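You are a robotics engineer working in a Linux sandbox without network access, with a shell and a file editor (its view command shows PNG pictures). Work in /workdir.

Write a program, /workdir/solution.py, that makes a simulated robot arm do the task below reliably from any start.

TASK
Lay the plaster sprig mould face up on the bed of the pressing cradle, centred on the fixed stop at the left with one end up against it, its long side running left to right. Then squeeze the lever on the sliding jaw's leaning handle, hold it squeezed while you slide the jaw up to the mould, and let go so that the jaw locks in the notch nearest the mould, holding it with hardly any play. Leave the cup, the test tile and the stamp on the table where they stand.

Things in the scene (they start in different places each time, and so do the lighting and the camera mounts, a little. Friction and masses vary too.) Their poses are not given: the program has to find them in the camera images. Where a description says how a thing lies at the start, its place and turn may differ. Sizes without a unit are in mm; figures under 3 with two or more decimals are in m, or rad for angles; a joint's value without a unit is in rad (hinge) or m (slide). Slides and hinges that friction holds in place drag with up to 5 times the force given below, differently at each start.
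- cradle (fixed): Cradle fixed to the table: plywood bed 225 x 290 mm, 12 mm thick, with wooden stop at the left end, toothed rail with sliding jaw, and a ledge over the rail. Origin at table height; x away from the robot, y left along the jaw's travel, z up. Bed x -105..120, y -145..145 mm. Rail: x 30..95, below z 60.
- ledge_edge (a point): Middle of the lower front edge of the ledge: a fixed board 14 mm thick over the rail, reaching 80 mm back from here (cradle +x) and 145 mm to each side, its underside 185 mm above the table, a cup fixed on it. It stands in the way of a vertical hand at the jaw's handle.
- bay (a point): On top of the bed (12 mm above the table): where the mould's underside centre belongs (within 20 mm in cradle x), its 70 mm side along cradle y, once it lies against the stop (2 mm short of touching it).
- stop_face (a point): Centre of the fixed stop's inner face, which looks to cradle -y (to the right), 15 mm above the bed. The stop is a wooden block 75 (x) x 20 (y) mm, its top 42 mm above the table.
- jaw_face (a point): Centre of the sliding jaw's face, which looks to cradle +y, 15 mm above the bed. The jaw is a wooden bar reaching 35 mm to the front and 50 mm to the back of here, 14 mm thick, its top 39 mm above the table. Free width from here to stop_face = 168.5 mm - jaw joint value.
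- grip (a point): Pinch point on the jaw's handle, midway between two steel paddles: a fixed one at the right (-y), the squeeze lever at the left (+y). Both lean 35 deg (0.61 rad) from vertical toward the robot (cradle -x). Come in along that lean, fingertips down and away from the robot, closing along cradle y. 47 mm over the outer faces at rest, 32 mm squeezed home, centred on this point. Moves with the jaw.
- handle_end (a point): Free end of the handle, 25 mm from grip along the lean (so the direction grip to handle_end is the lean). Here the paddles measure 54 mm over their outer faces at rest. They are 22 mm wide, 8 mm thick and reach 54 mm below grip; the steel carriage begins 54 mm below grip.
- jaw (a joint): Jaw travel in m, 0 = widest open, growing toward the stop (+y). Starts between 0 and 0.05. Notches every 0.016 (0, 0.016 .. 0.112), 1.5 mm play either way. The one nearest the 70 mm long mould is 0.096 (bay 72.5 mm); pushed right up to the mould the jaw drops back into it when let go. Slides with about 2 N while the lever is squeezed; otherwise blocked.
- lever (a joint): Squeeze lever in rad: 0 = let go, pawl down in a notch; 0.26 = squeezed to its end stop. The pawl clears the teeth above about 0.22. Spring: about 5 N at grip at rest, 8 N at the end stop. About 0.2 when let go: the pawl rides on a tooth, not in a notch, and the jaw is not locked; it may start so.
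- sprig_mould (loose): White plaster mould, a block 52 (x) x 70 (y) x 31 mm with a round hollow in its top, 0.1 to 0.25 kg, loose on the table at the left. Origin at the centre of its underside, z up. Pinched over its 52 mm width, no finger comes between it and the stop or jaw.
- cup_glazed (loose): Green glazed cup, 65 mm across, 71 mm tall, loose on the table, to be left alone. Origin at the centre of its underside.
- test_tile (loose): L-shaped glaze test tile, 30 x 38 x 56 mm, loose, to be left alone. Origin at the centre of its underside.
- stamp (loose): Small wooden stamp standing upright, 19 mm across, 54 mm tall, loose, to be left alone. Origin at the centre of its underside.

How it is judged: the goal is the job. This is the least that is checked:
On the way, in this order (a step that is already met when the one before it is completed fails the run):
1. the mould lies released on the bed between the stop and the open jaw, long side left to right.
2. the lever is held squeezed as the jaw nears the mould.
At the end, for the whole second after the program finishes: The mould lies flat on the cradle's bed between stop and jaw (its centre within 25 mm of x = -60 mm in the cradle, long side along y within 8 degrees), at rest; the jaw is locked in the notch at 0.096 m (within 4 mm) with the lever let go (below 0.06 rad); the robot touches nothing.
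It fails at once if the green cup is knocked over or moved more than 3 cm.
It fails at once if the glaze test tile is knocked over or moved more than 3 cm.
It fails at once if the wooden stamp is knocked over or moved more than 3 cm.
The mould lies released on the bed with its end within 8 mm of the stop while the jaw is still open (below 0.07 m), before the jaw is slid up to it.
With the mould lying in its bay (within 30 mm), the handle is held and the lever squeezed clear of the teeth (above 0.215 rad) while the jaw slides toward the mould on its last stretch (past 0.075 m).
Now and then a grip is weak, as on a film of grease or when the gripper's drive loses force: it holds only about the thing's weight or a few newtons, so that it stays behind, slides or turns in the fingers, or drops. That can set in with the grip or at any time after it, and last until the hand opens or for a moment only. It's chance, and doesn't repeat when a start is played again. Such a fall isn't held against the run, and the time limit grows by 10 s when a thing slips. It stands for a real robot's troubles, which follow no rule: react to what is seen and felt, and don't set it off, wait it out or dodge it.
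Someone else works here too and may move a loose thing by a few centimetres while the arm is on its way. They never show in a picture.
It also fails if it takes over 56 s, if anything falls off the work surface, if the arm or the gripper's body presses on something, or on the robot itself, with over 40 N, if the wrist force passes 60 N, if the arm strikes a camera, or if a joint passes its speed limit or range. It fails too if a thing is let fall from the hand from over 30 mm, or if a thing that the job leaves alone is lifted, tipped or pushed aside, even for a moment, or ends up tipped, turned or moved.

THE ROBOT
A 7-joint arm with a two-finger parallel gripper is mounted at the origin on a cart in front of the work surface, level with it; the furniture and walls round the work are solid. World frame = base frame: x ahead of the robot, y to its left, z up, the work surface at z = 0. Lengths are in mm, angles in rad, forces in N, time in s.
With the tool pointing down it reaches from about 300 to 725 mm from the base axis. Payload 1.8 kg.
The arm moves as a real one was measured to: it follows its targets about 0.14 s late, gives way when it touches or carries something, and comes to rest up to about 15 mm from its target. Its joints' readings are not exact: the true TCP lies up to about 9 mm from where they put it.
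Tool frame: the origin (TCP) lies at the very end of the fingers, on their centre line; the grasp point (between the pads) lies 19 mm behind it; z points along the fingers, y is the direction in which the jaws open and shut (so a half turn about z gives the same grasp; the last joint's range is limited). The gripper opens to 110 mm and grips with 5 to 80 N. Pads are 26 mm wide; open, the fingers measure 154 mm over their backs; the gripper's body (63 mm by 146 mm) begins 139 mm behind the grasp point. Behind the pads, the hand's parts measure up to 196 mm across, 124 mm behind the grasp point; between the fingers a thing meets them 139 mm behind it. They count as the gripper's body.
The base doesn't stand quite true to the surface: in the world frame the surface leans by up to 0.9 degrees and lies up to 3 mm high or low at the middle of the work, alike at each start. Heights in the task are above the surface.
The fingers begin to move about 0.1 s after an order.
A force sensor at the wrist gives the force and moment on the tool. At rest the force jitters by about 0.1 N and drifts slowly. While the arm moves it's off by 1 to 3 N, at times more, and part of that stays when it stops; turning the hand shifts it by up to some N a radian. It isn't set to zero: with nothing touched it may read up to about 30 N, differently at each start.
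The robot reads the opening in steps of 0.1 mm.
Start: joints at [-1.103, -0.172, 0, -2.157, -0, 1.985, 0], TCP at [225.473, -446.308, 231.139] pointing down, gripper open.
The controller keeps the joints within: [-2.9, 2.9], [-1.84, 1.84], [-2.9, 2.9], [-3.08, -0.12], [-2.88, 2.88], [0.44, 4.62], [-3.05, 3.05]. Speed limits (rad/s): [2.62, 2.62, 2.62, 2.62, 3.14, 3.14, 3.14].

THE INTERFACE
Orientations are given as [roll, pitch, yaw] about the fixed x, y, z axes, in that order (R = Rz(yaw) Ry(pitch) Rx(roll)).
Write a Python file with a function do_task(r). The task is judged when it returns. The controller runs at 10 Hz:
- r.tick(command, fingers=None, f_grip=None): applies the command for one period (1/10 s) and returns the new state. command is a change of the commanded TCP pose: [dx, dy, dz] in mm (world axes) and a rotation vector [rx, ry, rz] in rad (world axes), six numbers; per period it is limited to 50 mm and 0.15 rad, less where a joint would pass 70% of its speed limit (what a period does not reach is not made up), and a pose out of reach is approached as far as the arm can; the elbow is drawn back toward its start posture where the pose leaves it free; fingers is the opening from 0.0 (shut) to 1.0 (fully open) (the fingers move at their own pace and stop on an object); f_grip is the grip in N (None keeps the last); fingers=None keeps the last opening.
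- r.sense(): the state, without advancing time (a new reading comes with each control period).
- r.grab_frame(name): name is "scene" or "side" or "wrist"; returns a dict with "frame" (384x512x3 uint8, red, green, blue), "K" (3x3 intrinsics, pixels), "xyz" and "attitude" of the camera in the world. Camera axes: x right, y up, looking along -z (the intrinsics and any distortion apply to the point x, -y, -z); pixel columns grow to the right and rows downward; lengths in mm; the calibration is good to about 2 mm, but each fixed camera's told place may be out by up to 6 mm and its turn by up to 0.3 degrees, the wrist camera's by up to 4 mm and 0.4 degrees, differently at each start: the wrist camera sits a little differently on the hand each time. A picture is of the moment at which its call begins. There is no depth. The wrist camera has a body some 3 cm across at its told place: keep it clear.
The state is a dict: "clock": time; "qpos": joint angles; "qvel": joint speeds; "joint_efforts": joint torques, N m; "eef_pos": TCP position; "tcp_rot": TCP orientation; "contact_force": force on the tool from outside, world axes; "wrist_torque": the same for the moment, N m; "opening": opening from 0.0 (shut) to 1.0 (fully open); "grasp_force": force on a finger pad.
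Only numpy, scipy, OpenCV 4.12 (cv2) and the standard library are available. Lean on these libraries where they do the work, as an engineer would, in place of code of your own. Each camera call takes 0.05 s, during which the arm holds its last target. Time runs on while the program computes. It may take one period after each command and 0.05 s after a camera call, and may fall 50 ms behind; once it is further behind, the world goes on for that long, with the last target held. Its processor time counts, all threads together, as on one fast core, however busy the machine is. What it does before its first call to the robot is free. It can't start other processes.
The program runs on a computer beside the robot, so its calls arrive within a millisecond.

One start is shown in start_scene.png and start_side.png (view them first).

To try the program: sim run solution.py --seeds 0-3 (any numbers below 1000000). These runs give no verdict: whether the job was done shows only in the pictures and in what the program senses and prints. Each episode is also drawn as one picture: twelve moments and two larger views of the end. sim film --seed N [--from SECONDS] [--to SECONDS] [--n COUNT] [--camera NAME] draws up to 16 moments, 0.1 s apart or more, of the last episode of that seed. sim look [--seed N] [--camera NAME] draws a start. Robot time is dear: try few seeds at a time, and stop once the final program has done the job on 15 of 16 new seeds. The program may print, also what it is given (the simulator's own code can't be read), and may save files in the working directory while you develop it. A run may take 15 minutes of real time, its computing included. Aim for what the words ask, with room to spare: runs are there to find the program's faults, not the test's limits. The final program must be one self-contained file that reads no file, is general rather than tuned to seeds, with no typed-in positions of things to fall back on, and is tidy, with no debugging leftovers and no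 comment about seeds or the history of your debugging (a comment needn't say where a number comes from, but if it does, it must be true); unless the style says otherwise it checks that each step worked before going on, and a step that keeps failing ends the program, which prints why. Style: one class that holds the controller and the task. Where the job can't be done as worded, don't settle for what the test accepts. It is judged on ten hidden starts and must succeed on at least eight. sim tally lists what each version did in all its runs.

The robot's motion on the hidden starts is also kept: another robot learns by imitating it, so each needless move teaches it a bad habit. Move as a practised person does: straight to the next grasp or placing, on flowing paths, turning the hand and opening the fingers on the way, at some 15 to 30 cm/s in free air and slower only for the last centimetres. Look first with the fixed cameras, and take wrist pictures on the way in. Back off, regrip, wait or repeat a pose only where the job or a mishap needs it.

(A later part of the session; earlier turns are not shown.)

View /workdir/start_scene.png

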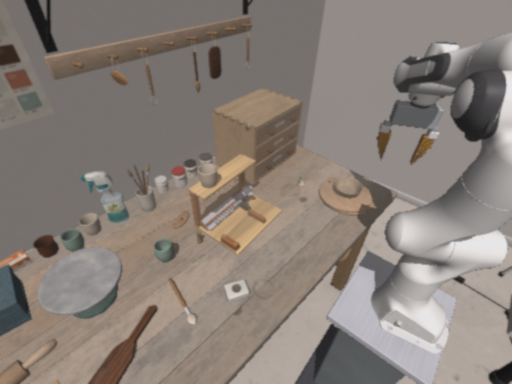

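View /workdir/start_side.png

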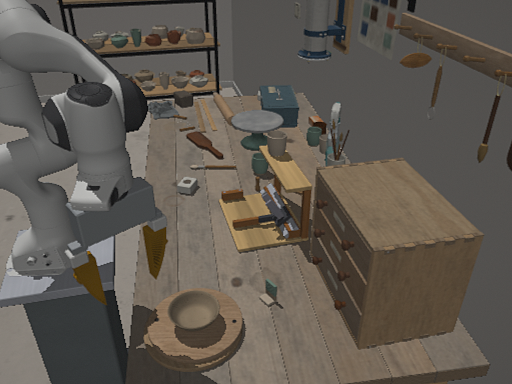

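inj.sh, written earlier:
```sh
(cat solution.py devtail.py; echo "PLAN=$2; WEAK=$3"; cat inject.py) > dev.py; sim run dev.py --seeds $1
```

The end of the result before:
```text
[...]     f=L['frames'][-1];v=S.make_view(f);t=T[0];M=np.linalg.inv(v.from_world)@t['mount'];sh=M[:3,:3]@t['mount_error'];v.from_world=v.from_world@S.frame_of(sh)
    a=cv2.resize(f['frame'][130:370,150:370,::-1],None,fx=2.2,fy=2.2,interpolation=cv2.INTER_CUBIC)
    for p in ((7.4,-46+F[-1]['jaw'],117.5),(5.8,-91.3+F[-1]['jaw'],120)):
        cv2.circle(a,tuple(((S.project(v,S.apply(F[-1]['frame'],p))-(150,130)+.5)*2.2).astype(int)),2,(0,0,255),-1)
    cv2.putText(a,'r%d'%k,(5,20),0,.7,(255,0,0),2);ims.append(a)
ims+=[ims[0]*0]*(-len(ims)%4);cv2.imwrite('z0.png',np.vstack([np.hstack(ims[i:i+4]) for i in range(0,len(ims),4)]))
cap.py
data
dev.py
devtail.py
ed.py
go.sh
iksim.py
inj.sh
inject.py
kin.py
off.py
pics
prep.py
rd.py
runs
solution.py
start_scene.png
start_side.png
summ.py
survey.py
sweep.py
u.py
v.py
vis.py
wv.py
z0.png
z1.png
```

```bash
cd /workdir && sed -n 296,560p solution.py
```

```bash
cd /workdir && ls -lt pics | head -20; ls -l runs; cat rd.py devtail.py inject.py inj.sh; sim film --seed 16 --from 0 --to 15 --n 16 --camera scene
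```

```text
    return frames


def search_cradle(views, count):
    """Rough cradle frames, likeliest first: where the bed and the ledge stand out as warm rectangles."""
    cell, size = 5.0, 44
    xs, ys = np.arange(120, 1000, cell), np.arange(-500, 500, cell)
    boards = [(sum(np.clip(plan_view(view, xs, ys, z), 0, 0.15) for view in views), front, back)
              for z, front, back in ((BED_TOP, BED[0][0], RAIL[0][0]), (LEDGE[1][2], LEDGE[0][0], LEDGE[1][0]))]
    yaws, scores = np.radians(np.arange(-33, 34, 3)), []
    for yaw in yaws:
        x, y = turned_grid(size, cell, yaw)
        score = 0
        for plan, front, back in boards:
            distance = np.maximum(front - x, abs(y) - BED[1][1])
            border = (abs(distance) < 18) & (x < back)
            template = contrast_template(border & (distance < 0), border & (distance > 0))
            score = score + cv2.matchTemplate(plan, template, cv2.TM_CCORR)
        scores.append(score)
    return best_frames(scores, xs[size:], ys[size:], 0, yaws, count, 4)


def search_jaw(views, cradle):
    """A rough jaw travel: where the bar's warm wood crosses the bed."""
    travels = np.arange(-4.0, 116.0)
    bar = np.stack(np.broadcast_arrays(np.linspace(-88, -18, 12), JAW_Y - 7 + travels[:, None], 30), axis=-1)
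    warmth = sum(np.nan_to_num(sample(view, apply(cradle, bar))).mean(1) for view in views)
    return travels[cv2.blur(warmth, (1, 15)).argmax()]


def search_mould(view, centre, radius, count):
    """Rough frames of the likeliest face-up moulds round a point: cold blocks with a warm hollow."""
    cell, size = 3.0, 22
    span = np.arange(-radius - size * cell, radius + size * cell, cell)
    xs, ys, top = centre[0] + span, centre[1] + span, centre[2] + MOULD_HALF[2]
    plan = np.clip(plan_view(view, xs, ys, top), -0.1, 0.02)
    foot = (view.eye - centre)[:2] * 2 * MOULD_HALF[2] / (view.eye[2] - top)
    yaws, scores = np.radians(np.arange(0, 180, 12)), []
    for yaw in yaws:
        x, y = np.moveaxis([turned_grid(size, cell, yaw, foot * k) for k in (0, 0.5, 1)], 1, 0)
        distance = np.maximum(abs(x) - MOULD_HALF[0], abs(y) - MOULD_HALF[1]).min(0)
        hollow = np.hypot(x[0], y[0]) < HOLLOW_RADIUS
        plaster = (distance < 0) & ~hollow
        template = contrast_template((distance > 0) & (distance < 12), plaster) + contrast_template(hollow, plaster) / 2
        scores.append(cv2.matchTemplate(plan, template, cv2.TM_CCORR))
    return best_frames(scores, xs[size:], ys[size:], centre[2], yaws, count, 10)


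# ------------------------------------------------------------------------- controller and task

class MouldClamper:
    """The arm's controller and the steps of the job.  A step returns None, or what went wrong."""

    def __init__(self, robot):
        self.robot = robot
        self.state = robot.sense()
        self.reference = hand_pose(self.tool, 0.0)
        self.sent = self.reference[:3].copy(), hand_rotation(self.reference)
        self.trim = np.zeros(6)
        self.history = [(self.state["clock"], self.reference)]
        self.speed = 0.0
        self.miss = np.zeros(3)  # where the hand should be by now, less where it is
        self.mount = self.mount_error = None  # the wrist camera on the hand
        self.cradle = self.mould = None  # frames in the world
        self.survey = None  # the cradle's frame from the best view of the whole of it
        self.in_hand = None  # the mould's frame in the tool's, while it is held
        self.jaw = None

    # ---- senses

    @property
    def tool(self):
        return frame_of(self.state["eef_pos"], Rotation.from_euler("xyz", self.state["tcp_rot"]))

    @property
    def tips(self):
        """The fingertips' centre in the cradle's frame."""
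        return self.in_cradle(self.state["eef_pos"])

    @property
    def opening(self):
        return self.state["opening"] * FULL_OPENING

    @property
    def force(self):
        """The wrist force along the cradle's axes, with its unknown offset."""
        return np.asarray(self.state["contact_force"]) @ self.cradle[:3, :3]

    def in_cradle(self, point):
        return apply(np.linalg.inv(self.cradle), point)

    def fixed_views(self):
        return [make_view(self.robot.grab_frame(name)) for name in ("scene", "side")]

    def wrist_view(self):
        view = make_view(self.robot.grab_frame("wrist"))
        view.tool = np.linalg.inv(view.from_world) @ self.mount
        shift = view.tool[:3, :3] @ self.mount_error
        view.eye, view.from_world = view.eye - shift, view.from_world @ frame_of(shift)
        blank_hand(view, self.opening)
        return view

    def calibrate_wrist_camera(self):
        """Finds how the camera sits on the hand from where it shows the open fingertips."""
        view = make_view(self.robot.grab_frame("wrist"))
        self.mount = view.from_world @ self.tool
        tips = fit(view, finger_outline, self.tool, (9, 9, 9, 1e-5, 1e-5, 1e-5, 1), (10, 5, 3))
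        self.mount_error = apply(np.linalg.inv(self.tool), tips.frame[:3, 3]) * (tips.support > 0.7)

    def find_cradle(self, views):
        """Looks for the cradle and its jaw in the fixed views; tells whether they were found."""
        for rough in search_cradle(views, 4):
            jaw = search_jaw(views, rough)
            fits = [fit(view, cradle_outline, rough, (10, 10, 1, 0.003, 0.003, 0.05, 10), (28, 18, 9, 5), jaw)
                    for view in views]
            good = [found for found in fits if found.support > 0.65]
            if good:
                self.cradle = frame_of(np.mean([found.frame[:3, 3] for found in good], axis=0),
                                       Rotation.from_matrix([found.frame[:3, :3] for found in good]).mean())
                self.survey, self.jaw = self.cradle, np.mean([found.jaw for found in good])
                return True
        return False

    def track_cradle(self, view, whole=False):
        """Refines the cradle and the jaw in a wrist view; tells whether that worked.

        Each fit starts from the survey, so that views of a small part can't lead it astray by degrees.
        """
        blank(view, apply(self.mould, CORNERS * (MOULD_HALF + 1)))
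        spread = (5, 5, 4 if whole else 1.5, 0.002, 0.002, 0.006, 1.5)
        found = fit(view, bed_outline, self.survey, spread, (13, 6, 4), self.jaw, near=1.8)
        if found.support < 0.8:
            wider = fit(view, bed_outline, self.survey, spread, (26, 12, 4), self.jaw, near=1.8)
            found = max(found, wider, key=lambda candidate: candidate.hits)
        if found.support < 0.55 or found.hits < (70 if whole else 40):
            return False
        self.cradle, self.jaw = found.frame, found.jaw
        if whole:
            self.survey = found.frame
        return True

    def accept_mould(self, fits):
        """Takes the best of some fits for the mould, if it is good and not on the rail's steel."""
        def plausible(found):
            x, y, _ = self.in_cradle(found.frame[:3, 3])
            return found.support > 0.78 and found.hits >= 35 and (x < 5 or y > BED[1][1] + 20)

        good = list(filter(plausible, fits))
        if good:
            self.mould = max(good, key=lambda found: found.support).frame
        return bool(good)

    def find_mould(self, view, centre, radius, count=1):
        """Looks for the mould lying flat round a point; tells whether it was found."""
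        height_spread = 1 if view.tool is None else 6  # a distant camera can't tell the height
        return self.accept_mould([fit(view, mould_outline, rough, (6, 6, height_spread, 0.005, 0.005, 0.15, 1), (12, 7, 4))
                                  for rough in search_mould(view, centre, radius, count)])

    def find_leaning_mould(self, view, centre, radius):
        """Looks for the mould propped up on something round a point; tells whether it was found."""
        leans = [frame_of((0, 0, 0), Rotation.from_rotvec(turn))
                 for turn in ((0, 0, 0), (0.5, 0, 0), (-0.5, 0, 0), (0, 0.4, 0), (0, -0.4, 0))]
        return self.accept_mould([fit(view, mould_outline, rough @ lean, (8, 8, 12, 0.3, 0.3, 0.2, 1), (16, 10, 6, 4))
                                  for rough in search_mould(view, centre, radius, 2) for lean in leans])

    def track_mould(self, view):
        """Refines the mould in a wrist view, following it if it was moved; tells whether it was seen."""
        found = fit(view, mould_outline, self.mould, (5, 5, 3, 0.004, 0.004, 0.08, 1), (12, 4))
        return self.accept_mould([found]) or self.find_mould(view, self.mould[:3, 3], 70)

    def track_mould_in_hand(self, view):
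        """Follows the mould if it slides or turns in the fingers."""
        held = view.tool @ self.in_hand
        found = fit(view, mould_outline, held, (1.5, 6, 6, 0.2, 0.005, 0.01, 1), (14, 8, 4))
        change = np.linalg.inv(held) @ found.frame
        pitch = Rotation.from_matrix(change[:3, :3]).as_rotvec()[0]
        shift = change[:3, 3] * (0, 1, 1)
        if found.support > 0.75 and (np.linalg.norm(shift) > 3 or abs(pitch) > 0.07):
            self.in_hand = self.in_hand @ frame_of(shift, Rotation.from_euler("x", pitch * (abs(pitch) > 0.04)))
        self.mould = view.tool @ self.in_hand

    # ---- motion

    def step(self, pose, opening=None, grip=None, trimming=True):
        """Runs one period toward a hand pose.

        In free air the trim learns the arm's lasting offset from its targets, best at low speed.
        """
        position, rotation = self.sent
        shift = pose[:3] + self.trim[:3] - position
        turn = (Rotation.from_rotvec(self.trim[3:]) * hand_rotation(pose) * rotation.inv()).as_rotvec()
        shift *= 45 / max(45, np.linalg.norm(shift))
        turn *= 0.145 / max(0.145, np.linalg.norm(turn))
        self.state = self.robot.tick(np.r_[shift, turn], None if opening is None else opening / FULL_OPENING, grip)
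        self.sent = position + shift, Rotation.from_rotvec(turn) * rotation
        self.reference = np.array(pose)
        self.history = self.history[-5:] + [(self.state["clock"], self.reference)]
        if trimming:
            times, poses = zip(*self.history)
            due = np.array([np.interp(self.state["clock"] - LAG, times, column) for column in np.transpose(poses)])
            error = np.r_[due[:3] - self.state["eef_pos"],
                          (hand_rotation(due) * Rotation.from_matrix(self.tool[:3, :3]).inv()).as_rotvec()]
            slowness = 1 / (1 + (self.speed / 150) ** 4)
            self.trim[:2] *= 0.8 + 0.2 * slowness  # friction's share is stale after a fast stretch
            self.trim = np.clip(self.trim + 0.35 * slowness * error, -TRIM_LIMIT, TRIM_LIMIT)
            self.miss = error[:3]

    def glide(self, route, top_speed, fingers=lambda left: None):
        """Moves on a spline from here through the control poses route(), which may change on the way.

        Yields the path length still to go after each period; fingers gives the opening for that length.
        """
        start, controls = self.reference, np.array(route())
        knots = np.r_[0, 0, np.linspace(0, 1, max(len(controls), 2)), 1, 1]
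        weights = np.repeat([1, TURN_LENGTH], 3)
        grid, place, left = np.linspace(0, 1, 300), 0.0, np.inf
        while left > 0:
            pending = np.array(route()) - controls
            pending_length = np.linalg.norm(pending * weights, axis=1).max()
            controls += pending * 12 / max(12, pending_length)
            middle = [(start + controls[0]) / 2] if len(controls) == 1 else []
            spline = BSpline(knots, np.vstack([start, *middle, controls]), 2)
            lengths = np.r_[0, np.linalg.norm(np.diff(spline(grid), axis=0) * weights, axis=1).cumsum()]
            left = lengths[-1] - np.interp(place, grid, lengths)
            heading = spline(place, 1)[:3]
            off_line = np.linalg.norm(np.cross(self.miss, heading)) / max(np.linalg.norm(heading), 1e-6)
            self.speed = min(top_speed if pending_length < max(12, left / 6) else top_speed / 3,
                             self.speed + ACCELERATION * PERIOD,
                             np.sqrt(900 + 2 * BRAKING * left),
                             30 + 3 * left * (0.4 if left < 65 and off_line > 8 else 1))
            left = max(left - self.speed * PERIOD, 0)
            place = np.interp(lengths[-1] - left, lengths, grid)
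            self.step(spline(place), fingers(left))
            yield left
        self.speed = 0.0

    def move(self, poses, speed, opening=None):
        for _ in self.glide(lambda: poses, speed, lambda left: opening):
            pass

    def settle(self, tolerance):
        for _ in range(5):
            if np.linalg.norm(self.reference[:3] - self.state["eef_pos"]) < tolerance:
                return
            self.step(self.reference)

    def nudge(self, shift, opening=None):
        """One period of a contact move: shifts the target along the cradle's axes."""
        self.step(self.reference + np.r_[self.cradle[:3, :3] @ shift, 0, 0, 0], opening, trimming=False)

    def ease_off(self):
        """Makes the place where the hand is its target, so that the arm stops pressing."""
        self.speed = 0.0
        self.trim[:2] = 0.0
        self.reference = np.r_[self.state["eef_pos"], self.reference[3:]]
        self.history = [(self.state["clock"], self.reference)]

    def close_fingers(self, grip):
        for count in range(10):
            before = self.opening
            self.step(self.reference, 0.0, grip, trimming=False)
            if count >= 2 and abs(self.opening - before) < 1.0:
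                return

    # ---- the mould
```

```text
total 17424
-rw-r--r-- 1 agent agent  975199 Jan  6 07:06 film_27_15.png
-rw-r--r-- 1 agent agent  997903 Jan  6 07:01 film_26_16.png
-rw-r--r-- 1 agent agent  976609 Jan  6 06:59 film_25_15.png
-rw-r--r-- 1 agent agent  900069 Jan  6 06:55 film_14_14.png
-rw-r--r-- 1 agent agent  909821 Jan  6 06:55 film_14_13.png
-rw-r--r-- 1 agent agent  911769 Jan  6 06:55 film_14_12.png
-rw-r--r-- 1 agent agent  897528 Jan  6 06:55 film_14_11.png
-rw-r--r-- 1 agent agent  859390 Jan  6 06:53 film_10_3.png
-rw-r--r-- 1 agent agent  932868 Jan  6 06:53 film_10_2.png
-rw-r--r-- 1 agent agent  896324 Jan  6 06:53 film_10_1.png
-rw-r--r-- 1 agent agent  882555 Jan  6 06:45 film_7_0.png
-rw-r--r-- 1 agent agent  965467 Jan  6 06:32 film_6_13.png
-rw-r--r-- 1 agent agent  934861 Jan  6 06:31 film_5_11.png
-rw-r--r-- 1 agent agent  646757 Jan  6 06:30 part_0_11.png
-rw-r--r-- 1 agent agent 1051885 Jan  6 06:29 film_4_5.png
-rw-r--r-- 1 agent agent  912090 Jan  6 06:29 film_3_11.png
-rw-r--r-- 1 agent agent  232415 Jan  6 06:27 look_13.png
-rw-r--r-- 1 agent agent  241384 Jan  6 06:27 look_12.png
-rw-r--r-- 1 agent agent  247707 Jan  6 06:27 look_11.png
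total 127912
-rw-r--r-- 1 agent agent 13262348 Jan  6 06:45 r000.pkl
-rw-r--r-- 1 agent agent 11457318 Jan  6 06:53 r001.pkl
-rw-r--r-- 1 agent agent 10856743 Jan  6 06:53 r002.pkl
-rw-r--r-- 1 agent agent 10861946 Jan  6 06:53 r003.pkl
-rw-r--r-- 1 agent agent 10861946 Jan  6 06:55 r004.pkl
-rw-r--r-- 1 agent agent 10250800 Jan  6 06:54 r005.pkl
-rw-r--r-- 1 agent agent 12051447 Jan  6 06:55 r006.pkl
-rw-r--r-- 1 agent agent 22312552 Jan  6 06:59 r007.pkl
-rw-r--r-- 1 agent agent 16373844 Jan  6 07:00 r008.pkl
-rw-r--r-- 1 agent agent 12676063 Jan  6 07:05 r009.pkl
import pickle,sys,numpy as np,cv2
from scipy.spatial.transform import Rotation as Rot
np.set_printoptions(precision=1,suppress=True,linewidth=220,floatmode='fixed')
def load(k):
    L={'ticks':[],'frames':[],'fits':[]};f=open('/workdir/runs/r%03d.pkl'%k,'rb')
    while 1:
        try: a,b=pickle.load(f);L[a].append(b)
        except Exception: return L
def show(k,t0=0,t1=99,ticks=True):
    L=load(k);C=L['ticks'][-1]['cradle'] if L['ticks'] else np.eye(4);Ci=np.linalg.inv(C);F0=L['ticks'][0]['contact_force'] if L['ticks'] else 0
    for i in range(len(L['ticks'])+1):
        t=L['ticks'][min(i,len(L['ticks'])-1)] if L['ticks'] else {'clock':0}
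        if not t0<=t['clock']<=t1: continue
        for f in L['fits']:
            if f['tick']==i:
                G=Ci@f['frame'];print('      fit',f['n']-1,f['who'],f['model'],G[:3,3],Rot.from_matrix(G[:3,:3]).as_euler('xyz',True),'jaw %.1f sup %.2f hits %d/%d  %dms'%(f['jaw'],f['support'],f['hits'],f['jaw_hits'],f['dt']*1e3))
        if i<len(L['ticks']) and ticks:
            p=(Ci@np.r_[t['eef_pos'],1])[:3]
            print('%.2f %-26s'%(t['clock'],t['who'][:26]),p,'e',(t['eef_pos']-t['ref'][:3])@C[:3,:3],'tr',t['trim'][:3]@C[:3,:3],'F',(t['contact_force']-F0)@C[:3,:3],'w %.1f g %.1f yaw %.0f'%(t['opening']*110,t['grasp_force'],t['ref'][3]*57.3))
def sheet(k,idx=None,out='z0.png',s=.75,cols=5):
    L=load(k);im=[]
    import solution as S
    for i,f in enumerate(L['frames']):
        if idx is not None and i not in idx: continue
        a=f['frame'][...,::-1].copy();v=S.make_view(f)
        if f['name']=='wrist' and i and L['ticks']:
            t=L['ticks'][0];T=np.linalg.inv(v.from_world)@t['mount'];sh=T[:3,:3]@t['mount_error'];v.eye=v.eye-sh;v.from_world=v.from_world@S.frame_of(sh)
        a=cv2.resize(a,None,fx=s,fy=s,interpolation=cv2.INTER_AREA)
        for g in L['fits']:
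            if g['n']-1==i or (f['name']=='scene' and g['n']-2==i):
                rows=getattr(S,g['model'])(S.apply(np.linalg.inv(g['frame']),v.eye),g['jaw'])
                for u in (S.project(v,S.apply(g['frame'],rows[:,:3]))+.5)*s-.5: cv2.circle(a,tuple(np.clip(u,-9,9999).round().astype(int)),1,(255,0,0) if g['support']>.7 else (0,0,255),-1)
        cv2.putText(a,str(i),(5,18),0,.6,(0,255,0),2);im.append(a)
    im+=[im[0]*0]*(-len(im)%cols);cv2.imwrite(out,np.vstack([np.hstack(im[i:i+cols]) for i in range(0,len(im),cols)]))
if __name__=='__main__':
    a=sys.argv[1:];show(int(a[0]),*map(float,a[1:3]),ticks=len(a)<4)


import pickle, os, time, sys
_do = do_task
_fit = fit
LOG = {'ticks': [], 'frames': [], 'fits': []}
def fit(view, model, frame, spread, reaches, jaw=0.0, near=1.2):
    t = time.process_time(); f = _fit(view, model, frame, spread, reaches, jaw, near)
    LOG['fits'].append(dict(n=len(LOG['frames']), tick=len(LOG['ticks']), model=model.__name__, who=sys._getframe(1).f_code.co_name, guess=frame, jaw_hits=0, dt=time.process_time() - t, **vars(f)))
    return f
class _Spy:
    def __init__(s, r):
        s.r = r; os.makedirs('/workdir/runs', exist_ok=True)
        for k in range(999):
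            try: s.f = open('/workdir/runs/r%03d.pkl' % k, 'xb'); break
            except FileExistsError: pass
        print(s.f.name); s.n = {k: 0 for k in LOG}
    def flush(s):
        for k in LOG:
            for x in LOG[k][s.n[k]:]: pickle.dump((k, x), s.f)
            s.n[k] = len(LOG[k])
        s.f.flush()
    def sense(s): return s.r.sense()
    def grab_frame(s, n):
        f = s.r.grab_frame(n); LOG['frames'].append(dict(f, name=n, tick=len(LOG['ticks']))); return f
    def tick(s, c, fi=None, g=None):
        s.flush(); st = s.r.tick(c, fi, g); fr = sys._getframe(1); me = fr.f_locals['self']; names = []
        pose = np.array(fr.f_locals['pose'])
        while fr and len(names) < 5: names.append(fr.f_code.co_name); fr = fr.f_back
        if names[1] == 'step': names.pop(0)
        LOG['ticks'].append(dict(st, ref=pose, trim=me.trim.copy(), who='/'.join(names[1:3]), cradle=me.cradle, mould=me.mould, jaw=me.jaw, in_hand=me.in_hand, fingers=fi, mount=me.mount, mount_error=me.mount_error))
        return st
def do_task(r):
    s = _Spy(r)
    try: _do(s)
    finally: s.flush()

ATTEMPTS = 6
_B = MouldClamper
class MouldClamper(_B):
    plan = list(PLAN); mode = None; n = 0; weak = list(WEAK); weak_on = False
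    def carry_mould(self):
        self.mode = self.plan.pop(0) if self.plan else None; self.n = 0
        if isinstance(self.mode, tuple):
            off, dy = np.array(self.mode[:3], float), self.mode[3]
            end = self.placing_pose(self.placing_yaw(self.reference[3]), off); end[3] += dy
            self.move([at_height(self.reference, 60), at_height(self.reference, 90), at_height(end, 90), at_height(end, end[2] + 10), end], 200)
            self.settle(2); self.mould, self.in_hand = self.tool @ self.in_hand, None
            self.move([at_height(end, end[2] + 35)], 200, 80)
            self.step(self.reference, 0); self.step(self.reference, 0)
            return "INJECTED"
        f = super().carry_mould(); self.mode = None
        return f
    def step(self, pose, opening=None, grip=None, trimming=True):
        self.n += 1
        who = sys._getframe(1).f_code.co_name, sys._getframe(2).f_code.co_name
        if self.mode == 'behind':
            self.state_fake = self.n <= 5
            if self.n == 1: opening = 56
            if self.n == 6: opening = 0
        if self.weak and not self.weak_on:
            if (self.weak[0] == 'squeeze' and who[1] == 'take_handle' and who[0] == 'close_fingers') or (self.weak[0] == 'slide' and who[1] == 'slide_jaw' and self.jaw > 60):
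                self.weak.pop(0); self.weak_on = True
        if self.weak_on:
            if who[1] == 'let_go_of_handle': self.weak_on = False
            else: opening, grip = 44, 5.0
        return _B.step(self, pose, opening, grip, trimming)
(cat solution.py devtail.py; echo "PLAN=$2; WEAK=$3"; cat inject.py) > dev.py; sim run dev.py --seeds $1
picture: /workdir/pics/part_1_16.png
```

View /workdir/pics/part_1_16.png

View /workdir/pics/film_26_16.png

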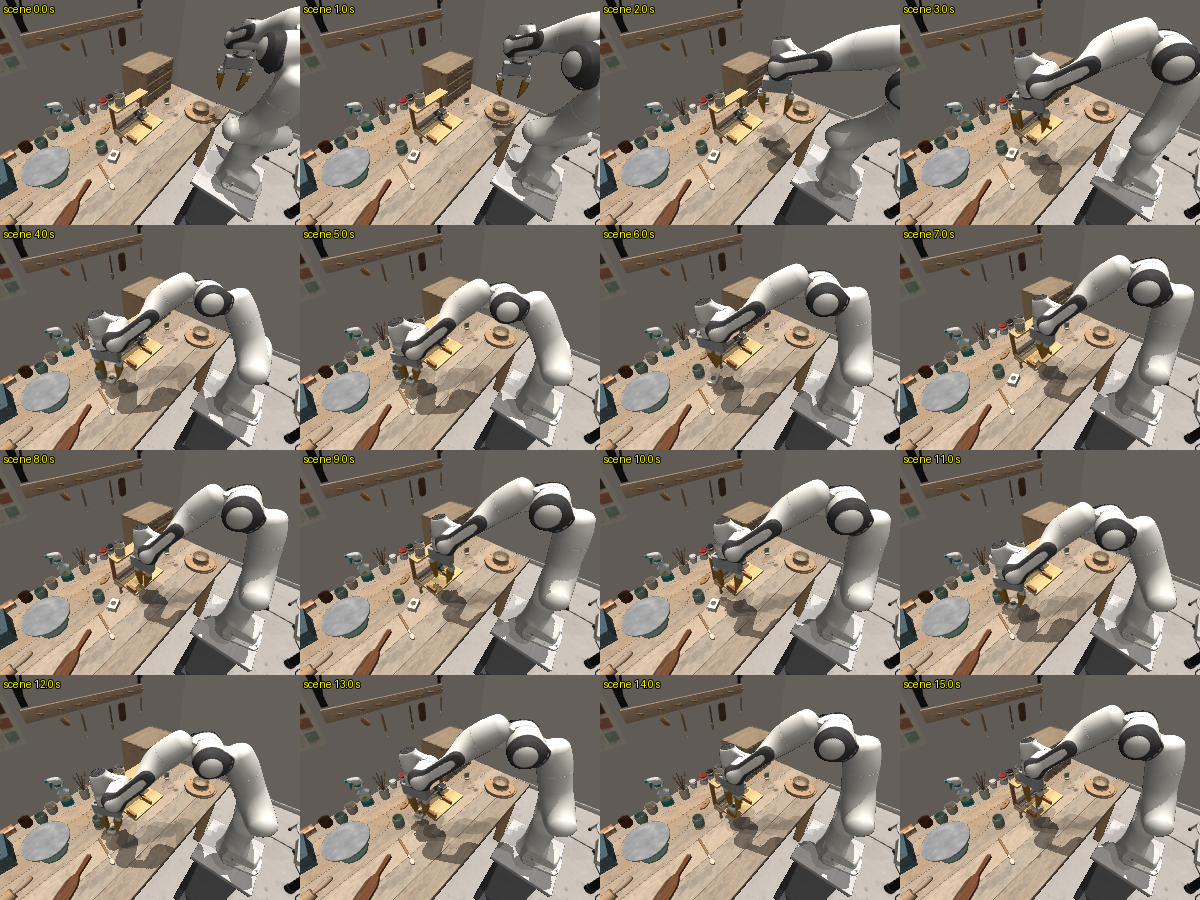

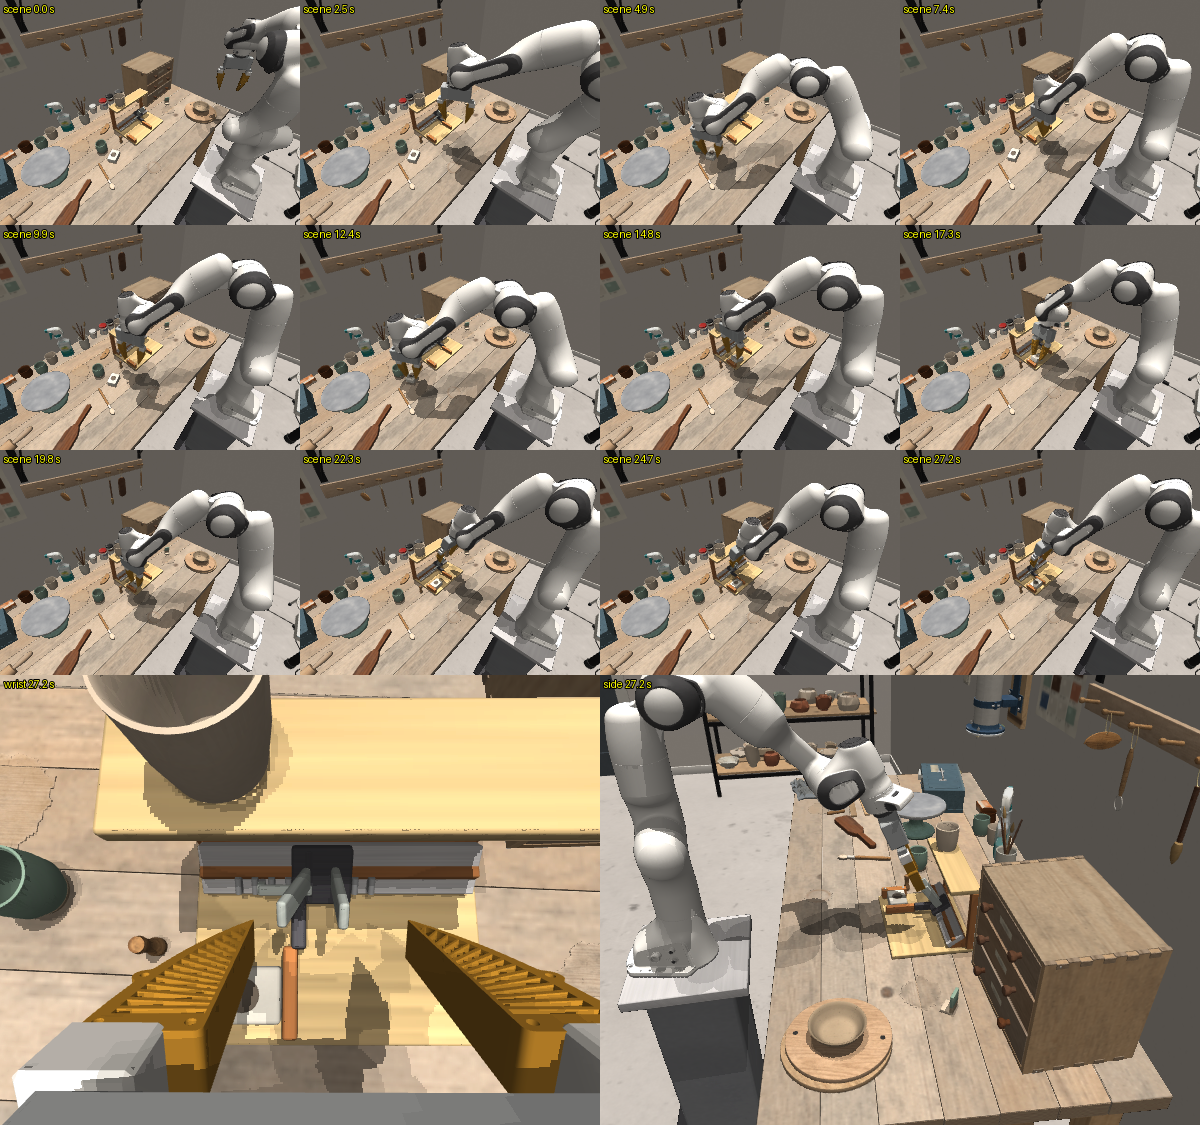

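```bash
cd /workdir && python3 -c "
import rd,cv2,numpy as np,solution as S
L=rd.load(8);T=L['ticks']
for i,f in enumerate(L['frames']):
    a=f['frame'].astype(int);m=((a[...,1]>a[...,0]+12)&(a[...,1]>a[...,2]+3)).astype(np.uint8)
    print(i,f['name'],'%.1f'%T[min(f['tick'],len(T)-1)]['clock'],m.sum())
rd.sheet(8,range(0,25),s=.6)
"; python3 rd.py 8 2 6.5; sim film --seed 16 --from 2.4 --to 6.9 --n 16 --camera wrist
```

```text
0 wrist 0.2 0
1 scene 0.2 325
2 side 0.2 478
3 wrist 2.2 0
4 wrist 3.2 963
5 wrist 3.5 1140
6 wrist 3.8 1245
7 wrist 4.0 2813
8 wrist 9.3 0
9 scene 9.3 332
10 side 9.3 250
11 wrist 9.9 0
12 wrist 10.2 236
13 wrist 10.4 1135
14 wrist 10.7 3108
15 wrist 15.7 0
16 wrist 15.9 0
17 wrist 16.1 0
18 wrist 16.4 0
19 wrist 16.6 0
20 wrist 18.0 0
21 wrist 18.3 0
22 wrist 18.7 0
23 wrist 20.5 0
24 wrist 21.8 419
25 wrist 22.1 0
26 wrist 25.8 201
2.05 glide/pick_mould           [-222.1  -60.4  198.0] e [-25.1 -45.2   3.5] tr [-3.3 -3.4  1.4] F [0.9 1.1 0.4] w 110.0 g 0.0 yaw -65
      fit 3 track_cradle bed_outline [ 1.9 -0.4  0.7] [ 0.1  0.0 -0.2] jaw 30.4 sup 0.82 hits 99/29  52ms
2.20 glide/pick_mould           [-210.3  -26.4  196.3] e [-24.1 -38.0   3.8] tr [-3.2 -3.6  1.4] F [ 0.8  0.4 -1.0] w 110.0 g 0.0 yaw -65
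2.30 glide/pick_mould           [-201.6   -5.6  195.1] e [-26.3 -44.0   4.7] tr [-3.0 -3.7  1.3] F [0.5 1.5 0.5] w 110.0 g 0.0 yaw -65
2.40 glide/pick_mould           [-191.4   19.1  193.6] e [-27.0 -46.1   5.3] tr [-2.8 -3.7  1.3] F [-0.4  0.7 -1.0] w 110.0 g 0.0 yaw -65
2.50 glide/pick_mould           [-180.8   45.2  191.9] e [-27.2 -46.9   5.8] tr [-2.7 -3.9  1.3] F [-0.3 -0.3  0.3] w 110.0 g 0.0 yaw -65
2.60 glide/pick_mould           [-170.3   71.7  189.9] e [-27.5 -47.1   6.1] tr [-2.6 -4.0  1.3] F [0.0 0.5 0.0] w 110.0 g 0.0 yaw -65
2.70 glide/pick_mould           [-159.8   98.2  187.9] e [-27.9 -47.4   6.5] tr [-2.4 -4.2  1.2] F [ 0.5 -0.4 -0.4] w 110.0 g 0.0 yaw -65
2.80 glide/pick_mould           [-149.3  124.2  185.9] e [-28.2 -48.1   7.2] tr [-2.3 -4.3  1.2] F [ 0.8  2.1 -1.9] w 110.0 g 0.0 yaw -65
2.90 glide/pick_mould           [-138.0  150.3  183.8] e [-27.8 -48.8   8.4] tr [-2.1 -4.4  1.1] F [ 2.2  1.2 -0.3] w 110.0 g 0.0 yaw -65
3.00 glide/pick_mould           [-125.7  176.9  181.4] e [-26.2 -48.6  10.9] tr [-2.0 -4.5  1.1] F [-1.0  0.0 -1.0] w 110.0 g 0.0 yaw -66
3.10 glide/pick_mould           [-113.7  204.6  177.5] e [-24.6 -46.7  15.3] tr [-1.9 -4.6  1.0] F [-0.8  1.4  0.6] w 110.0 g 0.0 yaw -66
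      fit 4 track_mould mould_outline [-69.4 283.8   7.1] [ 0.1  0.1 25.2] jaw 0.0 sup 0.12 hits 8/0  28ms
      fit 4 find_mould mould_outline [-46.6 294.5   5.9] [ 0.1  0.1 24.8] jaw 0.0 sup 1.00 hits 46/0  28ms
3.25 glide/pick_mould           [-99.5 241.1 167.4] e [-29.8 -33.3  19.9] tr [-1.8 -4.8  1.0] F [-2.7  0.7  0.5] w 110.0 g 0.0 yaw -66
3.35 glide/pick_mould           [-86.2 258.3 158.1] e [-35.1 -32.5  33.7] tr [-1.7 -4.8  0.9] F [-1.6  0.2  1.8] w 110.0 g 0.0 yaw -68
      fit 5 track_mould mould_outline [-47.9 292.6  10.2] [ 0.1  0.1 25.1] jaw 0.0 sup 0.98 hits 85/0  16ms
3.50 glide/pick_mould           [-65.5 279.1 134.2] e [-17.8 -13.5  33.8] tr [-1.6 -4.8  0.9] F [-0.1 -0.5  1.7] w 110.0 g 0.0 yaw -68
3.60 glide/pick_mould           [-58.6 284.5 111.0] e [-10.9  -8.1  35.7] tr [-1.5 -4.7  1.0] F [1.0 0.2 1.7] w 110.0 g 0.0 yaw -68
      fit 6 track_mould mould_outline [-48.2 291.8  12.3] [ 0.1  0.1 25.0] jaw 0.0 sup 1.00 hits 90/0  15ms
3.75 glide/pick_mould           [-55.2 285.7  74.6] e [-7.1 -6.0 18.8] tr [-1.1 -4.5  1.2] F [ 0.0  0.5 -1.3] w 110.0 g 0.0 yaw -68
3.85 glide/pick_mould           [-53.8 286.1  57.3] e [-5.7 -5.7 19.5] tr [-0.6 -4.0  2.1] F [ 0.6 -0.8  0.8] w 86.1 g 0.0 yaw -68
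      fit 7 track_mould mould_outline [-48.1 291.6  13.0] [ 0.1  0.1 25.0] jaw 0.0 sup 1.00 hits 90/0  20ms
4.00 glide/pick_mould           [-52.3 287.2  38.3] e [-4.3 -4.4 12.5] tr [ 0.0 -3.3  3.4] F [-0.8 -1.1 -0.7] w 76.4 g 0.4 yaw -68
4.10 glide/pick_mould           [-51.4 287.9  30.2] e [-3.3 -3.7 13.2] tr [ 1.0 -2.2  5.3] F [-0.3 -0.1 -0.5] w 76.1 g 0.1 yaw -68
4.20 glide/pick_mould           [-50.0 288.6  24.0] e [-2.0 -3.0 13.1] tr [ 2.0 -1.0  6.5] F [ 0.1 -0.7  0.3] w 76.0 g 0.2 yaw -68
4.30 glide/pick_mould           [-48.9 289.4  18.9] e [-0.8 -2.2 12.3] tr [2.7 0.0 7.1] F [-0.5 -0.2  0.5] w 76.0 g 0.3 yaw -68
4.40 glide/pick_mould           [-47.9 290.1  14.9] e [ 0.1 -1.5  8.4] tr [3.0 0.8 6.5] F [-0.9 -0.0 -0.2] w 76.0 g 0.3 yaw -68
4.50 settle/pick_mould          [-47.1 290.2  12.4] e [ 1.0 -1.4  6.0] tr [3.0 1.3 5.1] F [-0.5 -0.1  0.1] w 76.0 g 0.3 yaw -68
4.60 settle/pick_mould          [-46.1 290.0  11.2] e [ 1.9 -1.7  4.7] tr [2.6 1.8 3.0] F [-0.1 -0.5  0.0] w 76.0 g 0.3 yaw -68
4.70 settle/pick_mould          [-45.8 290.1  10.1] e [ 2.2 -1.5  3.7] tr [1.9 2.4 1.4] F [-0.5 -0.1  0.4] w 76.0 g 0.3 yaw -68
4.80 settle/pick_mould          [-45.9 290.4   9.1] e [ 2.1 -1.2  2.6] tr [1.2 2.9 0.1] F [ 0.2 -0.0  0.7] w 76.0 g 0.3 yaw -68
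4.90 close_fingers/pick_mould   [-46.3 290.7   7.9] e [ 1.8 -0.9  1.4] tr [ 0.4  3.3 -0.8] F [-0.2 -0.1 -0.1] w 76.0 g 0.2 yaw -68
5.00 close_fingers/pick_mould   [-46.5 291.0   6.7] e [ 1.6 -0.6  0.2] tr [ 0.4  3.3 -0.8] F [-1.2 -2.0 -1.0] w 50.2 g 22.0 yaw -68
5.10 close_fingers/pick_mould   [-46.3 291.2   6.6] e [ 1.8 -0.5  0.1] tr [ 0.4  3.3 -0.8] F [-0.6 -0.6  4.7] w 49.7 g 39.9 yaw -68
5.20 glide/move                 [-46.2 291.3   6.6] e [ 1.8 -0.3 -6.9] tr [ 0.4  3.3 -0.8] F [-0.3 -0.4  2.3] w 49.8 g 23.8 yaw -68
5.30 glide/move                 [-46.2 291.8   7.0] e [  1.8   0.2 -20.5] tr [-0.2  3.4 -0.9] F [ 0.2 -0.1 -1.9] w 50.6 g 14.5 yaw -68
5.40 glide/move                 [-46.0 293.2  10.5] e [  2.0   1.6 -37.0] tr [-0.6  3.4 -1.0] F [-0.1 -0.6 -4.5] w 50.5 g 14.4 yaw -68
5.50 glide/move                 [-45.8 293.9  21.7] e [  2.2   2.3 -45.7] tr [-0.7  3.3 -0.7] F [-0.3 -0.5 -4.0] w 49.2 g 14.4 yaw -68
5.60 glide/move                 [-43.8 294.2  41.0] e [  7.2  15.4 -37.6] tr [-0.9  3.1 -0.2] F [-0.4  0.3 -0.7] w 11.7 g 0.0 yaw -69
5.70 glide/move                 [-42.6 289.5  61.8] e [ 12.9  28.7 -20.1] tr [-1.3  2.9  0.3] F [1.0 1.3 0.9] w 1.4 g 0.0 yaw -70
5.80 glide/move                 [-41.8 278.1  76.4] e [18.2 35.6 -7.1] tr [-1.7  3.1  0.8] F [0.8 1.0 1.1] w 0.5 g 0.0 yaw -72
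5.90 glide/move                 [-45.1 260.4  82.2] e [19.4 36.2 -2.2] tr [-2.5  3.1  1.0] F [-0.4  0.8  0.6] w 0.5 g 0.0 yaw -73
6.00 glide/move                 [-51.2 240.3  82.4] e [17.8 34.3 -2.5] tr [-3.4  3.2  1.0] F [0.2 3.4 0.6] w 0.5 g 0.0 yaw -75
6.10 glide/move                 [-57.0 220.3  80.6] e [16.5 32.7 -4.6] tr [-4.1  3.3  1.1] F [ 0.2  0.5 -0.5] w 0.5 g 0.0 yaw -77
6.20 glide/move                 [-62.5 200.8  78.9] e [15.5 31.4 -6.2] tr [-4.8  3.7  1.4] F [-0.7 -0.6 -0.5] w 0.5 g 0.0 yaw -78
6.30 glide/move                 [-68.0 181.7  78.1] e [14.5 30.7 -6.5] tr [-5.3  4.1  1.9] F [-0.6  0.3 -0.2] w 0.5 g 0.0 yaw -80
6.40 glide/move                 [-73.4 163.2  78.3] e [13.6 30.4 -5.3] tr [-5.8  4.6  2.5] F [0.1 0.3 0.3] w 0.5 g 0.0 yaw -81
6.50 glide/move                 [-78.8 144.9  78.5] e [12.6 30.3 -3.3] tr [-6.2  5.1  3.0] F [ 2.0 -0.6 -0.5] w 0.5 g 0.0 yaw -83
picture: /workdir/pics/part_2_16.png
```

View /workdir/pics/part_2_16.png

```bash
cd /workdir && python3 -c "
import rd,cv2,numpy as np,solution as S
L=rd.load(8);T=L['ticks']
ims=[L['frames'][i]['frame'][...,::-1] for i in (4,5,6,7,13,14)]
a=[cv2.resize(L['frames'][i]['frame'][220:316,140:268,::-1],None,fx=4,fy=4,interpolation=cv2.INTER_CUBIC) for i in (1,9)]
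cv2.imwrite('z0.png',np.vstack([np.hstack(ims[:3]),np.hstack(ims[3:]),np.hstack(a+[a[0]*0])]))
"; sim film --seed 16 --from 2.6 --to 4.1 --n 16 --camera scene
```

View /workdir/z0.png

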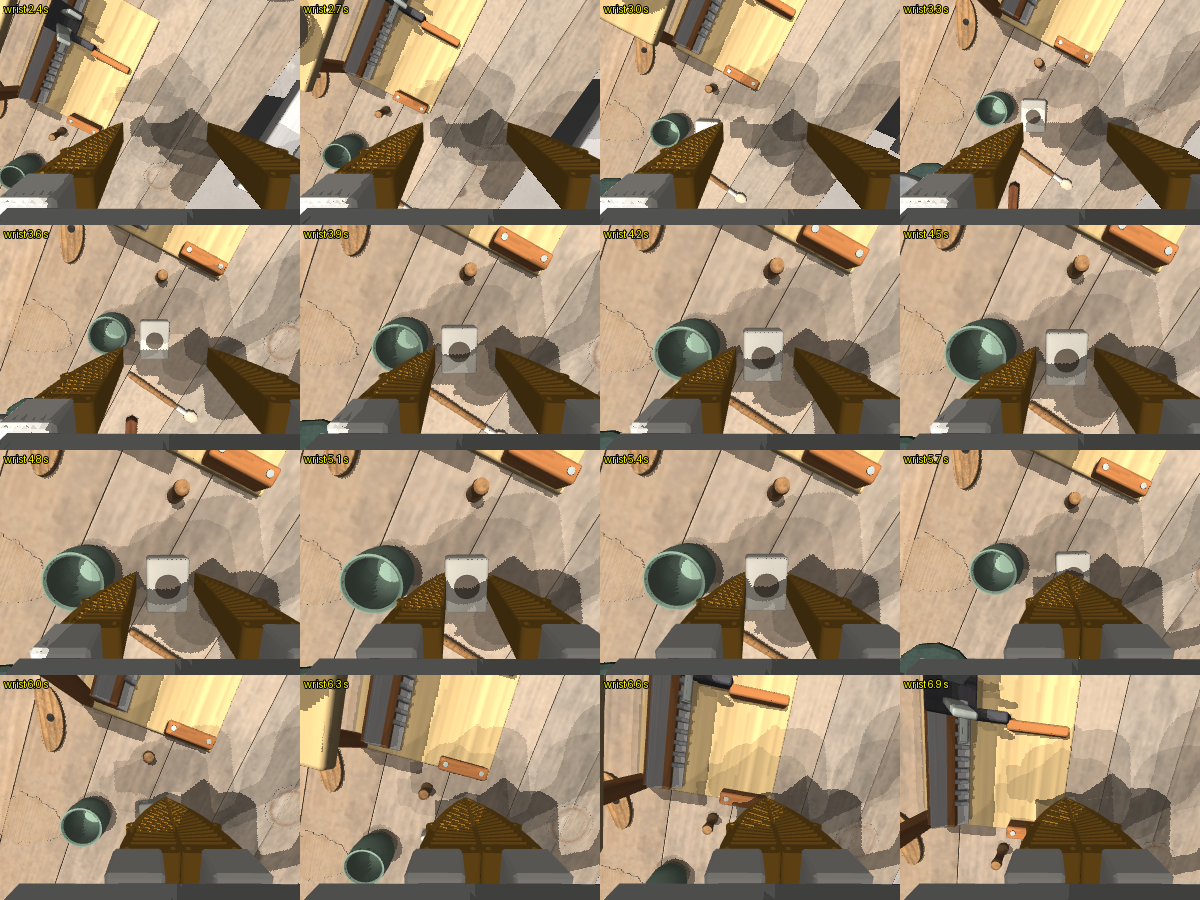

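```text
picture: /workdir/pics/part_3_16.png
```

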